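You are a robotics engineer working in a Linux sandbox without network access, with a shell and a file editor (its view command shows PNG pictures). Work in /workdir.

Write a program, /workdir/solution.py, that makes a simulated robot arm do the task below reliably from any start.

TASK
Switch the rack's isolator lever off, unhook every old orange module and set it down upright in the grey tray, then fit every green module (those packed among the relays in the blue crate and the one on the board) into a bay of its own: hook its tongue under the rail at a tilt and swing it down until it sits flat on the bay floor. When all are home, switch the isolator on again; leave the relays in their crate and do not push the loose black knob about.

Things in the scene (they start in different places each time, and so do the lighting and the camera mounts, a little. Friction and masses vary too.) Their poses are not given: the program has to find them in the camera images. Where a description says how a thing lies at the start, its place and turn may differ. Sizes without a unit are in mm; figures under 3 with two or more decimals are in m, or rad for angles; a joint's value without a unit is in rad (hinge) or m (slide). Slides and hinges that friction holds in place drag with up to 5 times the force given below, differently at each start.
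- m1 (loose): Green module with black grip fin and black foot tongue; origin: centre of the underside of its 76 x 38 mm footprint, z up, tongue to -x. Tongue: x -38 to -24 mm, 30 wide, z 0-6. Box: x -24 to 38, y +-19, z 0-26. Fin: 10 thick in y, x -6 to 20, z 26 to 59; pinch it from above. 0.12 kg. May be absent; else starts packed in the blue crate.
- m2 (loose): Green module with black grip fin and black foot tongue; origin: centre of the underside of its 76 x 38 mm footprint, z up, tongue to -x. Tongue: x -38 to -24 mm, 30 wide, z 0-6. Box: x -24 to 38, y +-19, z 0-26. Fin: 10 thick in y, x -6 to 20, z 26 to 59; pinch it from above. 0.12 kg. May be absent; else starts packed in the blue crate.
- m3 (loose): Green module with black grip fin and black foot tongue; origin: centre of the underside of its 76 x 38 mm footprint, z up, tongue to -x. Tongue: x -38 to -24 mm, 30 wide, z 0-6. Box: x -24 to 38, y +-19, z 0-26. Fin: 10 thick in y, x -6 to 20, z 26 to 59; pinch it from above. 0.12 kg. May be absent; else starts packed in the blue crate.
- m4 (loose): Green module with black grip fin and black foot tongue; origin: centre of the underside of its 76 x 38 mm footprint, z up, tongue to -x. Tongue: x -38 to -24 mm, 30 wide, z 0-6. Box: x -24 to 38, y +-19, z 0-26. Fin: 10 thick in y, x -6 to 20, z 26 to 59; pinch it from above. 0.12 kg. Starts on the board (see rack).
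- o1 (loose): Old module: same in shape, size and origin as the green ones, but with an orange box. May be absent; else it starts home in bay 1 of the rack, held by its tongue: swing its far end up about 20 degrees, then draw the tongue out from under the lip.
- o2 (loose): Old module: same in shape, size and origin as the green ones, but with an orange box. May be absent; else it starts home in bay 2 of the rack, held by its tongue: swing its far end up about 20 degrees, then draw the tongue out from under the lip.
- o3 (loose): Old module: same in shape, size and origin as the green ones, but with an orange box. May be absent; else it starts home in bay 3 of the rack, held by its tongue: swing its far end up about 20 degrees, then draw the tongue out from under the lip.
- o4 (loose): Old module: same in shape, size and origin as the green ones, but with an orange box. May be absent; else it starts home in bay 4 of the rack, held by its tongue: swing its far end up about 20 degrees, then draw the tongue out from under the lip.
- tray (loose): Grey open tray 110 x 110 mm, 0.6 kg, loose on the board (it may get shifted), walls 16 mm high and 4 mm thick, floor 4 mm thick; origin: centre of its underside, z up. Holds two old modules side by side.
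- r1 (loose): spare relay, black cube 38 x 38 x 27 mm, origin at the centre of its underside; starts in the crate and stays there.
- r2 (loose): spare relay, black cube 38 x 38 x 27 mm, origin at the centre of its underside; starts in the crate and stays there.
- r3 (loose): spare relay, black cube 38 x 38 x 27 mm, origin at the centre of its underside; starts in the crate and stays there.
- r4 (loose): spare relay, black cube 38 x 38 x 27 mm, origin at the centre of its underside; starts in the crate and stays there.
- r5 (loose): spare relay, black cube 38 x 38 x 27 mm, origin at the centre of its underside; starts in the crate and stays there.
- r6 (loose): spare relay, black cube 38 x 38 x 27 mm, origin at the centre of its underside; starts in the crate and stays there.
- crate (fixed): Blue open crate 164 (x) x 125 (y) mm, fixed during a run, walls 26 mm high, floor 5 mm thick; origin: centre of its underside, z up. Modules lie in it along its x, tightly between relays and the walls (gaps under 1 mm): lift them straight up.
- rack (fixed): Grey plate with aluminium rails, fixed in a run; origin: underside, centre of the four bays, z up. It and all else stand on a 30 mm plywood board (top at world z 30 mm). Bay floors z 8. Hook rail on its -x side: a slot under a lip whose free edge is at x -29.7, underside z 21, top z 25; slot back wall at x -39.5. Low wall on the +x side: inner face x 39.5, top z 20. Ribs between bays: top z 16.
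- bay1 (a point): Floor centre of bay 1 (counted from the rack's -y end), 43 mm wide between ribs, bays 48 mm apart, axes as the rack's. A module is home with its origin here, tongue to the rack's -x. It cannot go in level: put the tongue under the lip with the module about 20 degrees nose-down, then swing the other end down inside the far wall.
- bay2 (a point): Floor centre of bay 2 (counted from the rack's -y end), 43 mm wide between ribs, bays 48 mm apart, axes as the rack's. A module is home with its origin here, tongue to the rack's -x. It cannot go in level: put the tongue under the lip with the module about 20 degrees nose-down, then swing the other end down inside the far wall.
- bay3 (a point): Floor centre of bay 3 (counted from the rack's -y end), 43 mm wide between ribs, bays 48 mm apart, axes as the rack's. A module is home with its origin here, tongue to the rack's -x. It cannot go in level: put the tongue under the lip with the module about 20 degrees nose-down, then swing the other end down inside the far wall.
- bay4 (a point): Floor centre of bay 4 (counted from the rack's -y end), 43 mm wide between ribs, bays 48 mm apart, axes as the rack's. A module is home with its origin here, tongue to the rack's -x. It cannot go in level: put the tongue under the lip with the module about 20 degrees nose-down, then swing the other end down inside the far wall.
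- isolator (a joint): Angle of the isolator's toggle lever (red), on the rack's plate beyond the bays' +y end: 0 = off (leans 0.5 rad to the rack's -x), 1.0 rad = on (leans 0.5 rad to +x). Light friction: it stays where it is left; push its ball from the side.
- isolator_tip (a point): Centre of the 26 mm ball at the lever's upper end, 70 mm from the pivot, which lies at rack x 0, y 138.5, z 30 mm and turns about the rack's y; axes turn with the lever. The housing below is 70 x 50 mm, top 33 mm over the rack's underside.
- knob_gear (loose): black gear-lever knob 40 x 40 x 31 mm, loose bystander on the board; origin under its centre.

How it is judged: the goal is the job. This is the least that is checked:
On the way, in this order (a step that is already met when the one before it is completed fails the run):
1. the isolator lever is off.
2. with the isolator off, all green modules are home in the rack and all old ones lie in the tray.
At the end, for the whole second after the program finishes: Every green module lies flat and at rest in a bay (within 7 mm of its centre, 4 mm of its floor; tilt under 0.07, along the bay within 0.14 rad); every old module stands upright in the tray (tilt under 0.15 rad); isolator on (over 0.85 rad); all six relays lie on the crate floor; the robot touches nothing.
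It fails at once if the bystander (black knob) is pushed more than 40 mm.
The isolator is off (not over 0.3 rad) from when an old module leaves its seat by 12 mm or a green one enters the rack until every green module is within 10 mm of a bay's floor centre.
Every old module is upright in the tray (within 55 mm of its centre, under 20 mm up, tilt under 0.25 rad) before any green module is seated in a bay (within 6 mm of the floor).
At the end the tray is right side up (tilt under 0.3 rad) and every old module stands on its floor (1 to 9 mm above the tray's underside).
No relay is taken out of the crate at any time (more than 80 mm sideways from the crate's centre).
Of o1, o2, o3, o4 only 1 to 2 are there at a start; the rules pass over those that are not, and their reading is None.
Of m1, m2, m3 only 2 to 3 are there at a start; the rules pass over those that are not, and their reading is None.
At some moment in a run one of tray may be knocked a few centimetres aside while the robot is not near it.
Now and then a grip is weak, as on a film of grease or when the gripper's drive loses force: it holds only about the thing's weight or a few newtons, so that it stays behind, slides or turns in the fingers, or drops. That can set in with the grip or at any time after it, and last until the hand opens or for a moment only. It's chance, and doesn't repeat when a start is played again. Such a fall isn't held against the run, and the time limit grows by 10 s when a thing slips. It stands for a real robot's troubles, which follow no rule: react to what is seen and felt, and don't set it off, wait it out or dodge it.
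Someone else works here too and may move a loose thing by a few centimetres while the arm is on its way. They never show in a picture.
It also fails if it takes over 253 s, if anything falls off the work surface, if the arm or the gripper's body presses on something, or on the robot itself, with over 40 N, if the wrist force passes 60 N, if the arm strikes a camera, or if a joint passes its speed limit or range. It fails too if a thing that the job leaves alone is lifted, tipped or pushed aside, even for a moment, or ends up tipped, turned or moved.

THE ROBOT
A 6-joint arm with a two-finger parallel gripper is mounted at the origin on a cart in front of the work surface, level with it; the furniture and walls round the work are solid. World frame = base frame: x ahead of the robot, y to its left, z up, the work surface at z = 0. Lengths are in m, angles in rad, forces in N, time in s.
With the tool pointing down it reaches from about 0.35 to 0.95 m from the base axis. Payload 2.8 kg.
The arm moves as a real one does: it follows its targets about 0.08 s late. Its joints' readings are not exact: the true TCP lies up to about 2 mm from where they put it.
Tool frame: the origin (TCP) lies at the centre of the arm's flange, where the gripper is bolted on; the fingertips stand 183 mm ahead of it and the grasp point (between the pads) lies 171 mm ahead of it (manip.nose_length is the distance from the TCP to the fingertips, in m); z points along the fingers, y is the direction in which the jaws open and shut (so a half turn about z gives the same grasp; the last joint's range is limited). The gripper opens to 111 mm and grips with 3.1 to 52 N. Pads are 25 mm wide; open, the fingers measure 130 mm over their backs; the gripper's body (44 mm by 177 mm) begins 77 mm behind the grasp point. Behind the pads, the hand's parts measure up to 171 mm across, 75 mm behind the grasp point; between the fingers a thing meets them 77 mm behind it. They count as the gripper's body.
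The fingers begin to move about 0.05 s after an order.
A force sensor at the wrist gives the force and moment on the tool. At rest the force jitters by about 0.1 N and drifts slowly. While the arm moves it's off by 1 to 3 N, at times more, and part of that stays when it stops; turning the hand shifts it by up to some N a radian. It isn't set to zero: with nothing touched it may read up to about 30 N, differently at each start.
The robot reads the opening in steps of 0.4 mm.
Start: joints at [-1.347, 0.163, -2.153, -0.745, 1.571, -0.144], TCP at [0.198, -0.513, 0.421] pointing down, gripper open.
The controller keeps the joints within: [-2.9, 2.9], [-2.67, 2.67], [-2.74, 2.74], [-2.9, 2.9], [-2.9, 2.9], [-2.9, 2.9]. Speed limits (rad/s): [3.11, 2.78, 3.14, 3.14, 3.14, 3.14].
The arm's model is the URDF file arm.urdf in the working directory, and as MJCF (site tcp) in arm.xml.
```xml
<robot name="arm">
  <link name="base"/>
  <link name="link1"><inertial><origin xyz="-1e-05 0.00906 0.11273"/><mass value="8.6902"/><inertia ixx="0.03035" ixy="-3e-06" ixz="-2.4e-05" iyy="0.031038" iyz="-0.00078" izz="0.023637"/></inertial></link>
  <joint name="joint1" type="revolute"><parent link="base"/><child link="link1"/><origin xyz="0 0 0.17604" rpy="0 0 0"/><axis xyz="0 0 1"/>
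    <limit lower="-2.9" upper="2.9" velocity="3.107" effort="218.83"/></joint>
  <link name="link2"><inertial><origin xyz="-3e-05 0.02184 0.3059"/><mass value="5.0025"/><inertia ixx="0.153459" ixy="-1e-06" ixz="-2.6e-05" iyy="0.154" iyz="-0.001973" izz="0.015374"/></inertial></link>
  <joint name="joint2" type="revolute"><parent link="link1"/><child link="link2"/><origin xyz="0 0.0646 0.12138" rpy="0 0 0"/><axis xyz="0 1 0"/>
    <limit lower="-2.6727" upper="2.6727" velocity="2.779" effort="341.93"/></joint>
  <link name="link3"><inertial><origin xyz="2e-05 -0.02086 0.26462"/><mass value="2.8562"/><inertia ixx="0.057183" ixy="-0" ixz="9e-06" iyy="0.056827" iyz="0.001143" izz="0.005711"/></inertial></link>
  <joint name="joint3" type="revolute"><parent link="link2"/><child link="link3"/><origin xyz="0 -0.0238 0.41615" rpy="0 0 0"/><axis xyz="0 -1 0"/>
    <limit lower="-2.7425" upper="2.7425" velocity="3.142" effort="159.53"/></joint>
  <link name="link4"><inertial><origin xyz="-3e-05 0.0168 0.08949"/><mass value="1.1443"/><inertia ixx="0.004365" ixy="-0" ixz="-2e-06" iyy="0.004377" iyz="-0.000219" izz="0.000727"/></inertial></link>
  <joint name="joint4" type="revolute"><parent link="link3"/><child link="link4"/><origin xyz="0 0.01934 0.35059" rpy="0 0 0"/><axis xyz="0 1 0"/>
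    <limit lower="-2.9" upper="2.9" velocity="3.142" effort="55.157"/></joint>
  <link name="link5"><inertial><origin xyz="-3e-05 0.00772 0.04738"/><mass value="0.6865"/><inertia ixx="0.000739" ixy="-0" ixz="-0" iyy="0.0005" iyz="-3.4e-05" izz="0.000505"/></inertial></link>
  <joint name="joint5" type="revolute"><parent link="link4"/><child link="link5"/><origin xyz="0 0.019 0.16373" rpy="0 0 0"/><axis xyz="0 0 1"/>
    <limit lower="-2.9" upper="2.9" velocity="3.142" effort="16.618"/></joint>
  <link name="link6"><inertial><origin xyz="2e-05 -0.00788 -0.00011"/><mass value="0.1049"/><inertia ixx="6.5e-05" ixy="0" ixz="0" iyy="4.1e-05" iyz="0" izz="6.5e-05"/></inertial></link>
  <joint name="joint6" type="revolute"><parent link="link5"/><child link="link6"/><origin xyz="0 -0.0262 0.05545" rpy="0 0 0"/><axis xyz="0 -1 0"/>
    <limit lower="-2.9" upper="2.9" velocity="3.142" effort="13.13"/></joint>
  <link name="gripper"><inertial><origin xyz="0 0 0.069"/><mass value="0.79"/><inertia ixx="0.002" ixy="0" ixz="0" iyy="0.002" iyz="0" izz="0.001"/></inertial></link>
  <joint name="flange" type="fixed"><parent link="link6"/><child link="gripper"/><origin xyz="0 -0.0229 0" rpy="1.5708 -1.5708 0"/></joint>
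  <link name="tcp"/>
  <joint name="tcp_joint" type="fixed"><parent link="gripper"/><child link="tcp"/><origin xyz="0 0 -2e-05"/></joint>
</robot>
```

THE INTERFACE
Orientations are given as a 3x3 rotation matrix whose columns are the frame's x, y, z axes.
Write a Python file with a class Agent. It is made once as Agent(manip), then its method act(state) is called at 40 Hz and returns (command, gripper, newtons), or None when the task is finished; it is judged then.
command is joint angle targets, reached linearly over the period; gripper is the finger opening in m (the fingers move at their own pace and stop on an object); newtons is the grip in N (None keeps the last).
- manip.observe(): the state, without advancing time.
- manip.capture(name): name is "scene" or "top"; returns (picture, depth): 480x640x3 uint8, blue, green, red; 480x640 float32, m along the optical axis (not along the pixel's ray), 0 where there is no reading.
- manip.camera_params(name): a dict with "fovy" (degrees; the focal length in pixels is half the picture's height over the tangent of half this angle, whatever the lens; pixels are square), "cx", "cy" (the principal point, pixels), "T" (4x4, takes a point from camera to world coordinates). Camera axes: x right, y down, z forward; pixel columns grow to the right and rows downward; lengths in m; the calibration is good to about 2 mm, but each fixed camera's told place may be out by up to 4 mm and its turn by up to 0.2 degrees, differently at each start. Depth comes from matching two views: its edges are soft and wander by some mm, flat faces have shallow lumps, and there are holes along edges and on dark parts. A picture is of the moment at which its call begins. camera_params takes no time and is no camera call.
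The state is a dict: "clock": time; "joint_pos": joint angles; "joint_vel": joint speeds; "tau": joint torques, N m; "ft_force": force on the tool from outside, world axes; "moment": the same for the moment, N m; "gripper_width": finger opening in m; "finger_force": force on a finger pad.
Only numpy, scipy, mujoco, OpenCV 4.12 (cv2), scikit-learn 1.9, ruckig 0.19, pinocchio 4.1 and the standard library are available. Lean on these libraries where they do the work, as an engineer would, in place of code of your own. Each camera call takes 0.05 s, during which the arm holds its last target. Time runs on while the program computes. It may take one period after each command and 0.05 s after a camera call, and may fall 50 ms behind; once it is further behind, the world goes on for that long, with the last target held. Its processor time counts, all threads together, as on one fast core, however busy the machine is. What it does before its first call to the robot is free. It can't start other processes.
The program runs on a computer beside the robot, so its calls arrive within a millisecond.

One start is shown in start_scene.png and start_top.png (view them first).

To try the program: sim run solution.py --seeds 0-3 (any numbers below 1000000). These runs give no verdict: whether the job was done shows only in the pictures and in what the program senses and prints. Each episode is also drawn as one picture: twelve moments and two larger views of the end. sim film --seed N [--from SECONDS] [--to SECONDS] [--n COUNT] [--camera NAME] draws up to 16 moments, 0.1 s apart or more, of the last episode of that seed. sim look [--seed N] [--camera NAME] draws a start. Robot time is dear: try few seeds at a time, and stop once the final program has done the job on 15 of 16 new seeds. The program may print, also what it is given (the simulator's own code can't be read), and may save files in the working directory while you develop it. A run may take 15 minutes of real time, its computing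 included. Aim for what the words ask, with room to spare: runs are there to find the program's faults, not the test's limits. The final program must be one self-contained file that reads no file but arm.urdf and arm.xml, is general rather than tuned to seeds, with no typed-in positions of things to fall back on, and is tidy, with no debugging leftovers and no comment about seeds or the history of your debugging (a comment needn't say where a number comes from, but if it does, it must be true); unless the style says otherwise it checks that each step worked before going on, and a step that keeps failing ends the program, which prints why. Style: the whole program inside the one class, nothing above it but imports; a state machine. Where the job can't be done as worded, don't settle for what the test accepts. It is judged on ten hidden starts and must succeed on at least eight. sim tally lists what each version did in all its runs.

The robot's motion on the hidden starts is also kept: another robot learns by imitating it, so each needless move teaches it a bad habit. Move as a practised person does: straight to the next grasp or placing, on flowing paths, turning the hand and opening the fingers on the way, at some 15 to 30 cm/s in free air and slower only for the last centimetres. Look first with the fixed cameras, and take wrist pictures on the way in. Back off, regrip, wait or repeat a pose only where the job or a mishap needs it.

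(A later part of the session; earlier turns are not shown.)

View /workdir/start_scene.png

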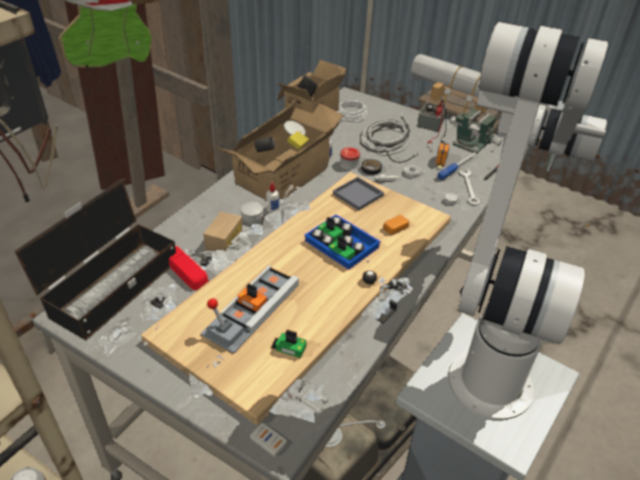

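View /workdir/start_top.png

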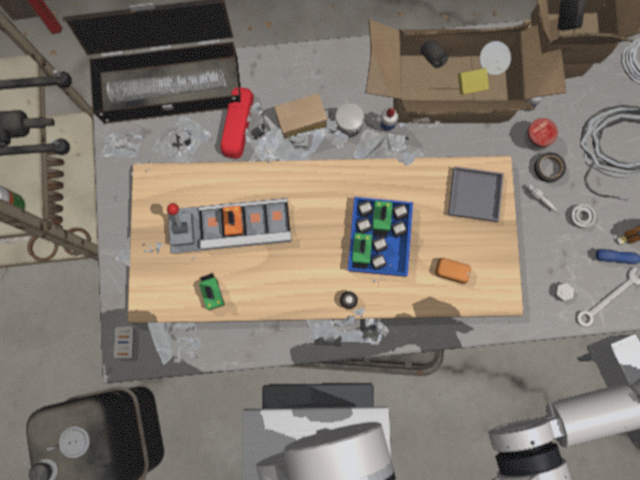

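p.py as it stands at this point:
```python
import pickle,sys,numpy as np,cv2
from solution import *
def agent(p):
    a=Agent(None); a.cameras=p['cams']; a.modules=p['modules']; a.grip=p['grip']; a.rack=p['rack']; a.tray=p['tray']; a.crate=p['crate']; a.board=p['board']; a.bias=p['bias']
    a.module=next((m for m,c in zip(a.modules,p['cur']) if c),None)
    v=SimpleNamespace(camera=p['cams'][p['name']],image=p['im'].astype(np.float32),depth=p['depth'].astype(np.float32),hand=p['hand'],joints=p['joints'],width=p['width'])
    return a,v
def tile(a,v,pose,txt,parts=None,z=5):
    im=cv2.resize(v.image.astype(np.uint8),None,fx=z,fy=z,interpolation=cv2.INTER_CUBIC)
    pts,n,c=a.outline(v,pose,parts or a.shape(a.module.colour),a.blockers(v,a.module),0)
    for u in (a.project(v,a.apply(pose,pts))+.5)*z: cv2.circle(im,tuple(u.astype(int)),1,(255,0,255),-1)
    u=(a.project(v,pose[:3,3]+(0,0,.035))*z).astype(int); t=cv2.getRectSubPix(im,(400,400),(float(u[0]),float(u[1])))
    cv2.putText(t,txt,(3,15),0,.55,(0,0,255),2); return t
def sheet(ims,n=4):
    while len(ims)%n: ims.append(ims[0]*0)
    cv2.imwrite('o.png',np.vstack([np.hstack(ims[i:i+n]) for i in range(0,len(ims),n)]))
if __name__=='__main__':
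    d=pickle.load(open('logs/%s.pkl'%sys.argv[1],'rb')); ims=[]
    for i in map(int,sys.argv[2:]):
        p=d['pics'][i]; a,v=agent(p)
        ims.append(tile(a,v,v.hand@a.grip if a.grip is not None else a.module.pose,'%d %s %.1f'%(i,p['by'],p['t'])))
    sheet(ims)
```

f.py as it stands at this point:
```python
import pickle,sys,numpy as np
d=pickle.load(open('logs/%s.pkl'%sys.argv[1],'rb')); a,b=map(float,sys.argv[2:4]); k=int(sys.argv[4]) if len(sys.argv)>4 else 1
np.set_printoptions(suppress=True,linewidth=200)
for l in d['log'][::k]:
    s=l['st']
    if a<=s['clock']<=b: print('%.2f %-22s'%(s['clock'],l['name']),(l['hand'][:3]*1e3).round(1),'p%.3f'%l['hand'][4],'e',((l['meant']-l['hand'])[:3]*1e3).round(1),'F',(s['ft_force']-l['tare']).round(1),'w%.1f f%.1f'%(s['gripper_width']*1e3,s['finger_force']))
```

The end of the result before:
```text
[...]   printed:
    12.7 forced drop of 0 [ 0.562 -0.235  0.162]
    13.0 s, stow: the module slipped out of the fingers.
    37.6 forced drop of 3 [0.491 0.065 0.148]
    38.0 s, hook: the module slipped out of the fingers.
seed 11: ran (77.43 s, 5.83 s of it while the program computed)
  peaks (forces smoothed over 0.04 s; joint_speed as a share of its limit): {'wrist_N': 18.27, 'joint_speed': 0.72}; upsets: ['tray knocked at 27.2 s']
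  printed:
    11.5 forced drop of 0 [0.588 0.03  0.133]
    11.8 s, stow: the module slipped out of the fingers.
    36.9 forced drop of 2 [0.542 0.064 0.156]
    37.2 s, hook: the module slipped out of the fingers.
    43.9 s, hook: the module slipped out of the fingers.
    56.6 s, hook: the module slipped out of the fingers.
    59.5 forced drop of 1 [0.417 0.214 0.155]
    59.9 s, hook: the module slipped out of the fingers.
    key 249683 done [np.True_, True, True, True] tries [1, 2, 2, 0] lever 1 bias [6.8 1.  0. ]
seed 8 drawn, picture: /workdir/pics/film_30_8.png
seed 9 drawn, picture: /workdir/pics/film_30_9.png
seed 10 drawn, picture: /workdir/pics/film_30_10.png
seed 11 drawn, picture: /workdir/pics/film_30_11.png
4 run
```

```bash
cd /workdir; sim film --seed 8 --from 12.5 --to 27.4 --n 16;  sim film --seed 10 --from 37.5 --to 46.3 --n 16; grep -E 'FREE|agree' logs/244010.txt logs/249683.txt; cat > v.py <<'E'
from p import *
ims=[]
for k in sys.argv[1:]:
    d=pickle.load(open('logs/%s.pkl'%k,'rb')); P=d['pics']
    for i,p in enumerate(P[:-2]):
        if p['by']=='recover' and p['name']=='top':
            pose=[m for m,c in zip(P[i+2]['modules'],p['cur']) if c][0].pose
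            for j in (i,i+1):
                a,v=agent(P[j]); ims.append(tile(a,v,pose,'%s %d %.1f'%(k,j,p['t'])))
sheet(ims)
E
python v.py 244010 249683
```

View /workdir/o.png

View /workdir/pics/film_30_8.png

View /workdir/pics/film_30_10.png

```text
picture: /workdir/pics/part_1_8.png
picture: /workdir/pics/part_2_10.png
logs/244010.txt:14.62    agree 0.681
logs/244010.txt:14.62    agree 0.719
logs/244010.txt:14.62    agree 0.676
logs/244010.txt:14.62    agree 0.676
logs/244010.txt:14.62    agree 0.63
logs/244010.txt:14.62    agree 0.69
logs/244010.txt:14.62    agree 0.495
logs/244010.txt:14.62    agree 0.627
logs/244010.txt:14.62    agree 0.549
logs/244010.txt:14.62    agree 0.523
logs/244010.txt:14.62    agree 0.485
logs/244010.txt:14.62    agree 0.496
logs/244010.txt:14.62    agree 0.469
logs/244010.txt:14.62    agree 0.497
logs/244010.txt:14.62   FREE [ 0.684 -0.22   0.03   1.822 -0.011 -0.014]
logs/244010.txt:14.62    agree 0.548
logs/244010.txt:14.62    agree 0.522
logs/244010.txt:14.62    agree 0.601
logs/244010.txt:14.62    agree 0.597
logs/244010.txt:14.62    agree 0.543
logs/244010.txt:14.62    agree 0.503
logs/244010.txt:14.62    agree 0.631
logs/244010.txt:14.62    agree 0.581
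logs/244010.txt:14.62    agree 0.549
logs/244010.txt:14.62    agree 0.582
logs/244010.txt:14.62   FREE [ 0.451  0.109  0.03  -0.887  0.004 -0.004]
logs/249683.txt:14.30    agree 0.691
logs/249683.txt:14.30    agree 0.697
logs/249683.txt:14.30    agree 0.665
logs/249683.txt:14.30    agree 0.629
logs/249683.txt:14.30    agree 0.69
logs/249683.txt:14.30    agree 0.641
logs/249683.txt:14.30    agree 0.572
logs/249683.txt:14.30    agree 0.68
logs/249683.txt:14.30    agree 0.678
logs/249683.txt:14.30    agree 0.576
logs/249683.txt:14.30    agree 0.563
logs/249683.txt:14.30    agree 0.603
logs/249683.txt:14.30    agree 0.602
logs/249683.txt:14.30    agree 0.641
logs/249683.txt:14.30   FREE [ 0.604 -0.019  0.041 -3.07  -0.434  0.009]
logs/249683.txt:39.25    agree 0.61
logs/249683.txt:39.25    agree 0.611
logs/249683.txt:39.25    agree 0.557
logs/249683.txt:39.25    agree 0.562
logs/249683.txt:39.25    agree 0.622
logs/249683.txt:39.25    agree 0.622
logs/249683.txt:39.25    agree 0.499
logs/249683.txt:39.25    agree 0.563
logs/249683.txt:39.25    agree 0.485
logs/249683.txt:39.25    agree 0.55
logs/249683.txt:39.25   FREE [ 0.573  0.101  0.048 -0.097 -0.061 -0.011]
logs/249683.txt:45.91    agree 0.612
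logs/249683.txt:61.83    agree 0.6
logs/249683.txt:61.83    agree 0.601
logs/249683.txt:61.83    agree 0.588
logs/249683.txt:61.83    agree 0.588
logs/249683.txt:61.83    agree 0.592
logs/249683.txt:61.83    agree 0.59
logs/249683.txt:61.83    agree 0.533
logs/249683.txt:61.83    agree 0.57
logs/249683.txt:61.83    agree 0.557
logs/249683.txt:61.83    agree 0.595
logs/249683.txt:61.83   FREE [ 0.434  0.218  0.03  -1.973 -0.015 -0.007]
```

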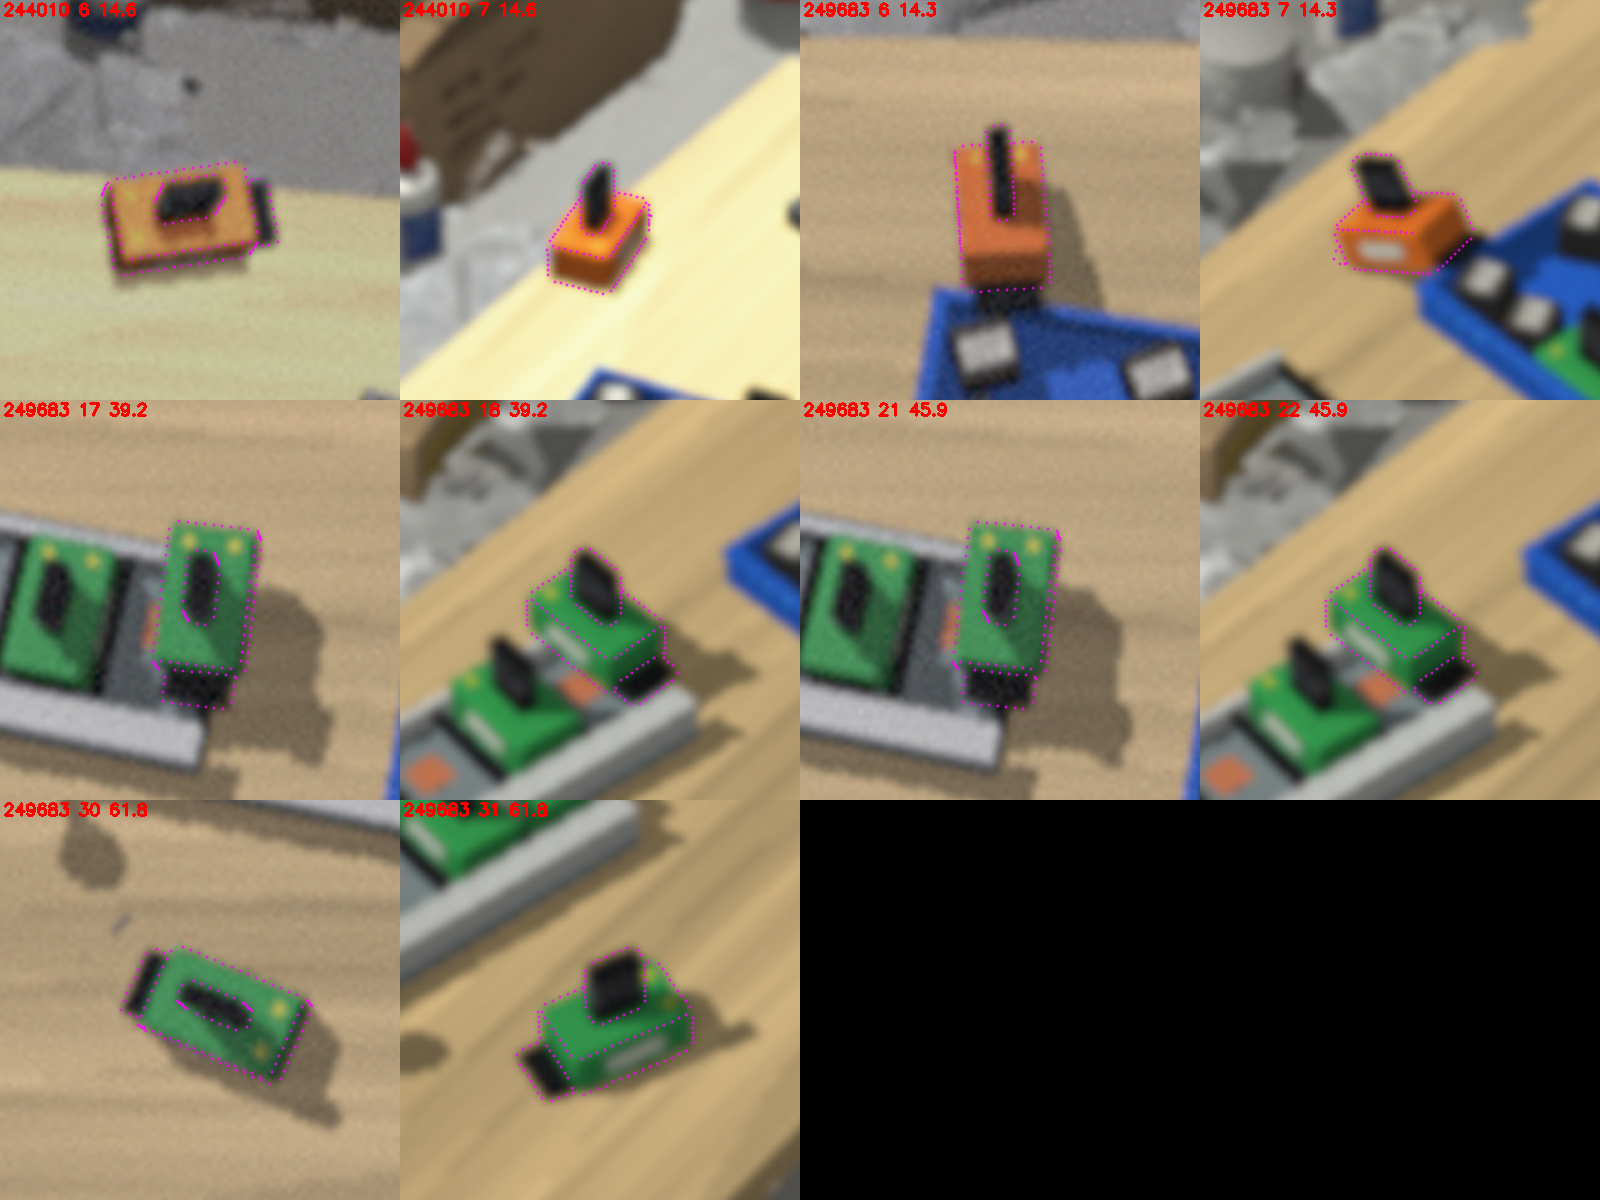

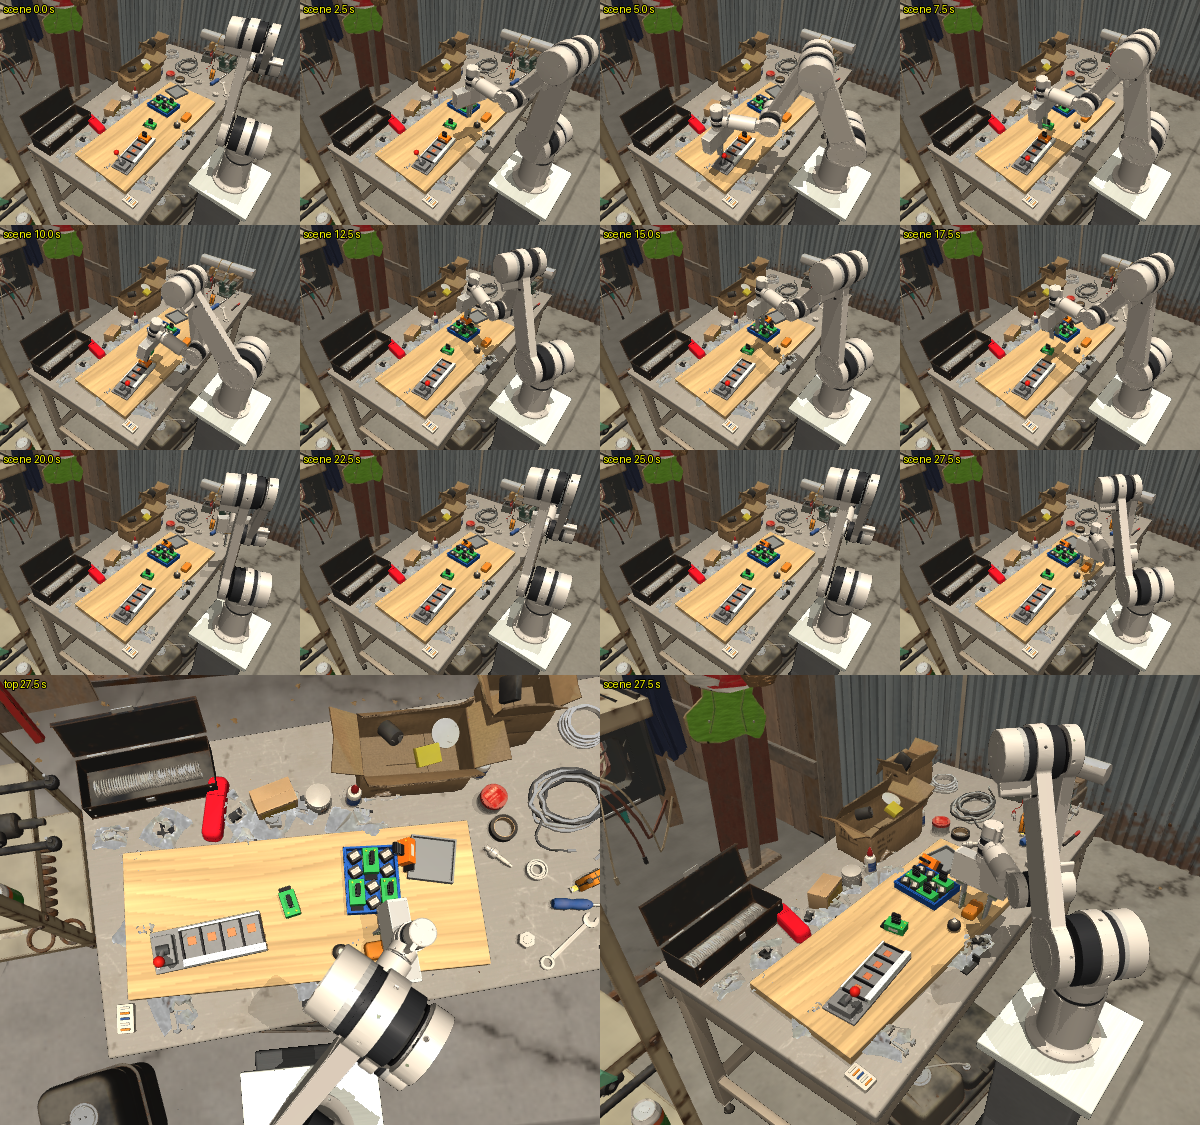

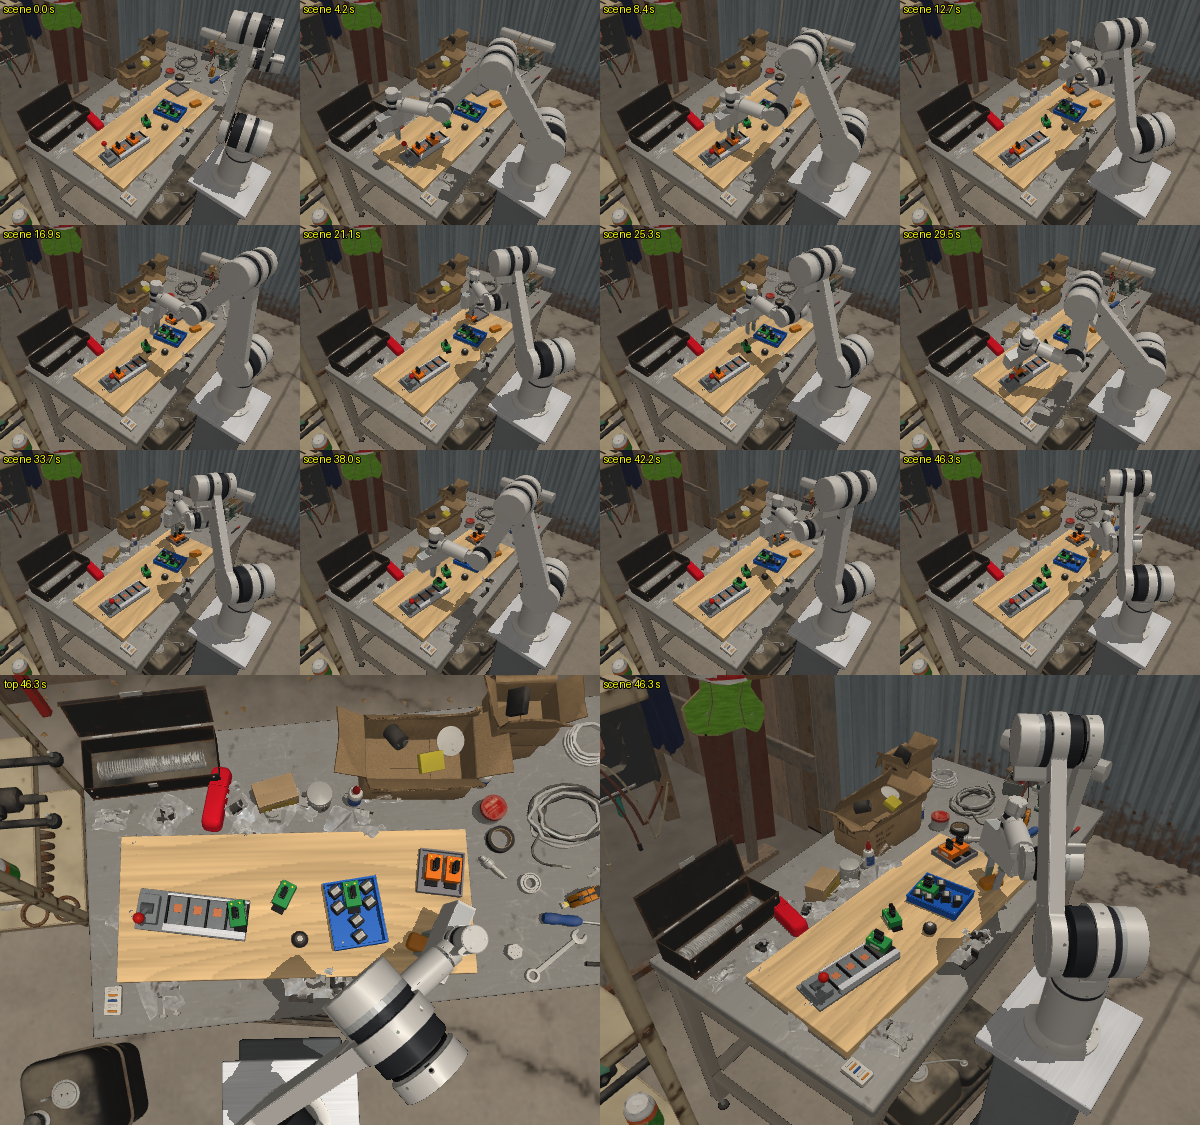

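```bash
cd /workdir; python f.py 244010 20 21.4 3; python f.py 249683 42.3 44 3; echo; python f.py 249683 55.4 56.7 3; sim film --seed 9 --from 20.9 --to 21.3 --n 2; ls -t pics | head -1
```

View /workdir/pics/film_30_9.png

```text
20.00 grasp/travel           [ 513.6 -287.4  155.4] p0.000 e [ 0.3 -0.1  0.2] F [-0.7 -0.4 -0.2] w36.1 f0.0
20.07 grasp/travel           [ 532.5 -279.2  151.7] p0.000 e [ 0.3 -0.1  0.3] F [ 0.3  0.6 -1.8] w36.1 f0.0
20.15 grasp/travel           [ 551.5 -271.   148. ] p0.000 e [ 0.3 -0.1  0.3] F [0.6 0.7 0.3] w36.1 f0.0
20.23 grasp/travel           [ 570.5 -262.7  144.3] p0.000 e [ 0.3 -0.1  0.3] F [ 0.6 -0.3 -0.1] w36.1 f0.0
20.30 grasp/travel           [ 589.4 -254.5  140.7] p0.000 e [ 0.3 -0.1  0.3] F [-0.9  1.  -1.3] w36.1 f0.0
20.38 grasp/travel           [ 608.4 -246.2  137. ] p-0.000 e [ 0.3 -0.2  0.3] F [-1.3  1.5 -1.3] w36.1 f0.0
20.45 grasp/travel           [ 627.2 -238.1  133.4] p-0.000 e [ 0.3 -0.1  0.3] F [1.1 0.5 0.3] w36.1 f0.0
20.52 grasp/travel           [ 644.7 -230.6  130.1] p-0.000 e [ 0.3 -0.   0.1] F [ 0.6 -1.  -0.2] w36.1 f0.0
20.60 grasp/reach_in         [ 659.5 -224.2  127.5] p-0.000 e [ 0.2  0.  -0.1] F [ 0.3  0.3 -0.7] w36.1 f0.0
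20.73 grasp/reach_in         [ 672.  -217.9  123.6] p-0.001 e [ 0.3 -0.7  1.3] F [-1.   0.1 -0.8] w36.1 f0.0
20.80 grasp/reach_in         [ 677.1 -216.3  123.5] p-0.000 e [0.8 0.2 0. ] F [-0.8  0.1 -0.3] w36.1 f0.0
20.88 grasp/reach_in         [ 681.  -215.2  122.4] p0.001 e [-0.2  0.4 -0.8] F [-0.  -0.4  1.9] w36.1 f0.0
20.95 grasp/reach_in         [ 681.  -214.3  117.3] p-0.001 e [ 0.8 -0.1  1.2] F [-0.6 -1.6  0.4] w36.1 f0.0
21.02 grasp/reach_in         [ 681.7 -214.6  112.3] p-0.000 e [0.3 0.3 1.1] F [-0.1 -0.6  0.2] w36.1 f0.0
21.10 grasp/reach_in         [ 682.1 -214.8  106.5] p0.000 e [-0.   0.5  0.4] F [-0.7 -0.7  0.5] w36.1 f0.0
21.18 recover/release        [ 684.5 -215.7  103. ] p0.007 e [-2.4  1.4 -3.1] F [-22.2   4.3  45.2] w36.1 f0.0
21.25 recover/release        [ 685.5 -216.2  102.9] p0.008 e [-3.3  1.3 -2.8] F [ 3.3 -3.1 32.6] w38.6 f0.0
21.32 recover                [ 684.9 -215.9  103.2] p0.007 e [-2.7  0.9 -2.9] F [  3.3   0.  -11.6] w46.6 f0.0
21.40 recover                [ 684.2 -215.6  103.5] p0.005 e [-2.   0.6 -3.1] F [  1.    0.9 -15.6] w54.5 f0.0
42.33 grasp/reach_in         [573.2  92.1 143.7] p-0.058 e [-0.  -0.2  0.7] F [-0.6 -1.9  0.9] w36.1 f0.0
42.41 grasp/reach_in         [575.1  96.7 143.6] p-0.061 e [-0.1  0.8 -0.5] F [ 0.9 -0.9  1.8] w36.1 f0.0
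42.48 grasp/reach_in         [575.  100.3 141.4] p-0.062 e [ 0.1  0.4 -0.2] F [-0.1 -1.2  0.6] w36.1 f0.0
42.56 grasp/reach_in         [575.2 101.4 137.5] p-0.061 e [-0.3  0.4  0.5] F [ 0.1 -2.6  0.9] w36.1 f0.0
42.63 grasp/reach_in         [575.  101.4 132.1] p-0.060 e [0.1 0.6 0.9] F [-0.6 -2.2  1.2] w36.1 f0.0
42.71 grasp/reach_in         [575.2 101.4 126. ] p-0.061 e [0.3 0.5 0.6] F [-0.5 -0.8  1. ] w36.1 f0.0
42.78 grasp/reach_in         [575.9 101.5 119.3] p-0.062 e [0.1 0.4 0.1] F [-0.5 -0.6  1.3] w36.1 f0.0
42.86 grasp/reach_in         [576.4 101.5 111.9] p-0.062 e [-0.   0.2  0.1] F [-1.1 -0.9  1.4] w36.1 f0.0
42.93 grasp/reach_in         [576.7 101.5 104.8] p-0.061 e [0.1 0.1 0.2] F [-0.9 -1.2  1. ] w36.1 f0.0
43.01 grasp/reach_in         [577.3 101.5  99.1] p-0.062 e [-0.2 -0.   0. ] F [-1.1 -1.2  1.1] w36.1 f0.0
43.08 grasp/close            [578.  101.6  95.4] p-0.063 e [-0.6 -0.1 -0.3] F [1.  0.5 0. ] w36.1 f0.0
43.16 grasp/close            [577.8 101.6  92.9] p-0.062 e [-0.3 -0.2  0. ] F [ 0.7 -0.1 -0.6] w31.0 f0.0
43.23 grasp/close            [577.6 101.5  91.8] p-0.061 e [-0.1 -0.2  0.2] F [ 0.6  0.  -0.4] w22.7 f0.0
43.31 grasp/close            [577.6 101.5  91.8] p-0.061 e [-0.  -0.2  0. ] F [ 0.7 -0.1 -0.3] w13.7 f0.0
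43.38 grasp/close            [577.6 101.5  91.9] p-0.061 e [-0.1 -0.2 -0.1] F [ 0.8 -0.3  0.8] w9.7 f45.0
43.46 hook/travel            [577.6 101.5  91.9] p-0.061 e [-0.1 -0.2 -0.1] F [ 0.5 -0.4  0.6] w9.7 f45.0
43.53 hook/travel            [577.6 101.5  92. ] p-0.061 e [-0.1 -0.2 -0.1] F [ 0.7 -0.4 -2.7] w9.7 f19.0
43.61 hook/travel            [577.9 101.6  94.3] p-0.063 e [-0.4 -0.2 -0.8] F [ 0.5  0.1 -0.8] w10.1 f3.7
43.68 hook/travel            [577.6 101.5  99. ] p-0.062 e [-0.1 -0.2 -0.8] F [ 0.3 -0.6 -1.3] w10.1 f3.3
43.76 hook/travel            [577.4 101.5 107.2] p-0.061 e [ 0.2 -0.2 -0.3] F [ 0.7 -0.3 -0.4] w10.1 f3.3
43.83 hook/travel            [577.2 101.5 117.9] p-0.060 e [ 0.4 -0.2  0.6] F [ 0.1 -0.5 -0.5] w9.7 f3.1
43.91 recover/brake          [577.1 101.5 129.6] p-0.059 e [ 0.6 -0.   1.3] F [-0.1 -0.3 -0.1] w2.2 f0.0
43.98 recover/brake          [577.2 102.2 139. ] p-0.060 e [0.7 0.3 1.6] F [-0.4 -0.7 -0.2] w0.4 f0.0

55.43 grasp/reach_in         [401.8 214.1 110.8] p0.001 e [-0.4  0.1 -0.6] F [-0.5 -0.6  1. ] w36.1 f0.0
55.51 grasp/reach_in         [401.9 214.1 103.5] p0.001 e [-0.4  0.1 -0.7] F [-0.7 -0.5  1.4] w36.1 f0.0
55.58 grasp/reach_in         [401.8 214.   95.7] p0.000 e [-0.3  0.2 -0.4] F [-0.2 -0.5  1.2] w36.1 f0.0
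55.66 grasp/reach_in         [401.7 214.   88.4] p0.000 e [-0.2  0.2 -0.2] F [0.3 0.3 1. ] w36.1 f0.0
55.73 grasp/reach_in         [401.8 214.1  82.2] p0.001 e [-0.4  0.1 -0.4] F [1.  0.2 0.9] w36.1 f0.0
55.81 grasp/close            [402.1 214.1  77.7] p0.001 e [-0.6  0.1 -0.5] F [-0.2  0.2  0.1] w36.1 f0.0
55.88 grasp/close            [402.1 214.1  74.9] p0.001 e [-0.6  0.1 -0.4] F [-0.8 -0.7 -0.6] w33.2 f0.0
55.96 grasp/close            [401.6 214.   73.1] p-0.000 e [-0.2  0.2  0.3] F [-0.8 -0.6 -0.7] w25.6 f0.0
56.03 grasp/close            [401.6 214.   73. ] p-0.000 e [-0.2  0.2  0.1] F [-0.8 -0.5  0. ] w16.6 f0.0
56.11 grasp/close            [401.6 214.   73. ] p-0.000 e [-0.2  0.2  0.1] F [-0.4 -0.7 -0.5] w9.7 f44.9
56.18 hook/travel            [401.6 214.   73. ] p-0.000 e [-0.2  0.2  0. ] F [-0.7 -0.6 -0.2] w9.7 f44.9
56.26 hook/travel            [401.7 214.   73.3] p0.000 e [-0.3  0.2 -0.1] F [-1.  -0.4 -2.2] w9.7 f45.0
56.33 hook/travel            [402.1 214.2  75.6] p0.001 e [-0.7  0.  -0.9] F [-0.4 -0.4 -1.7] w10.1 f11.6
56.41 hook/travel            [402.  214.1  80.4] p0.001 e [-0.6  0.1 -1. ] F [-1.1 -1.2 -1.1] w10.1 f10.8
56.48 hook/travel            [401.5 214.   88.6] p0.000 e [-0.   0.3 -0.3] F [-1.  -0.6 -1.7] w10.1 f10.8
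56.56 hook/travel            [400.8 213.7  99.9] p-0.002 e [0.7 0.5 1. ] F [ 0.1 -0.7 -1.2] w8.3 f0.6
56.63 recover/brake          [400.7 213.7 113.4] p-0.003 e [0.9 0.6 1.8] F [-0.4  0.1  0.4] w1.8 f0.0
picture: /workdir/pics/part_3_9.png
part_3_9.png
```

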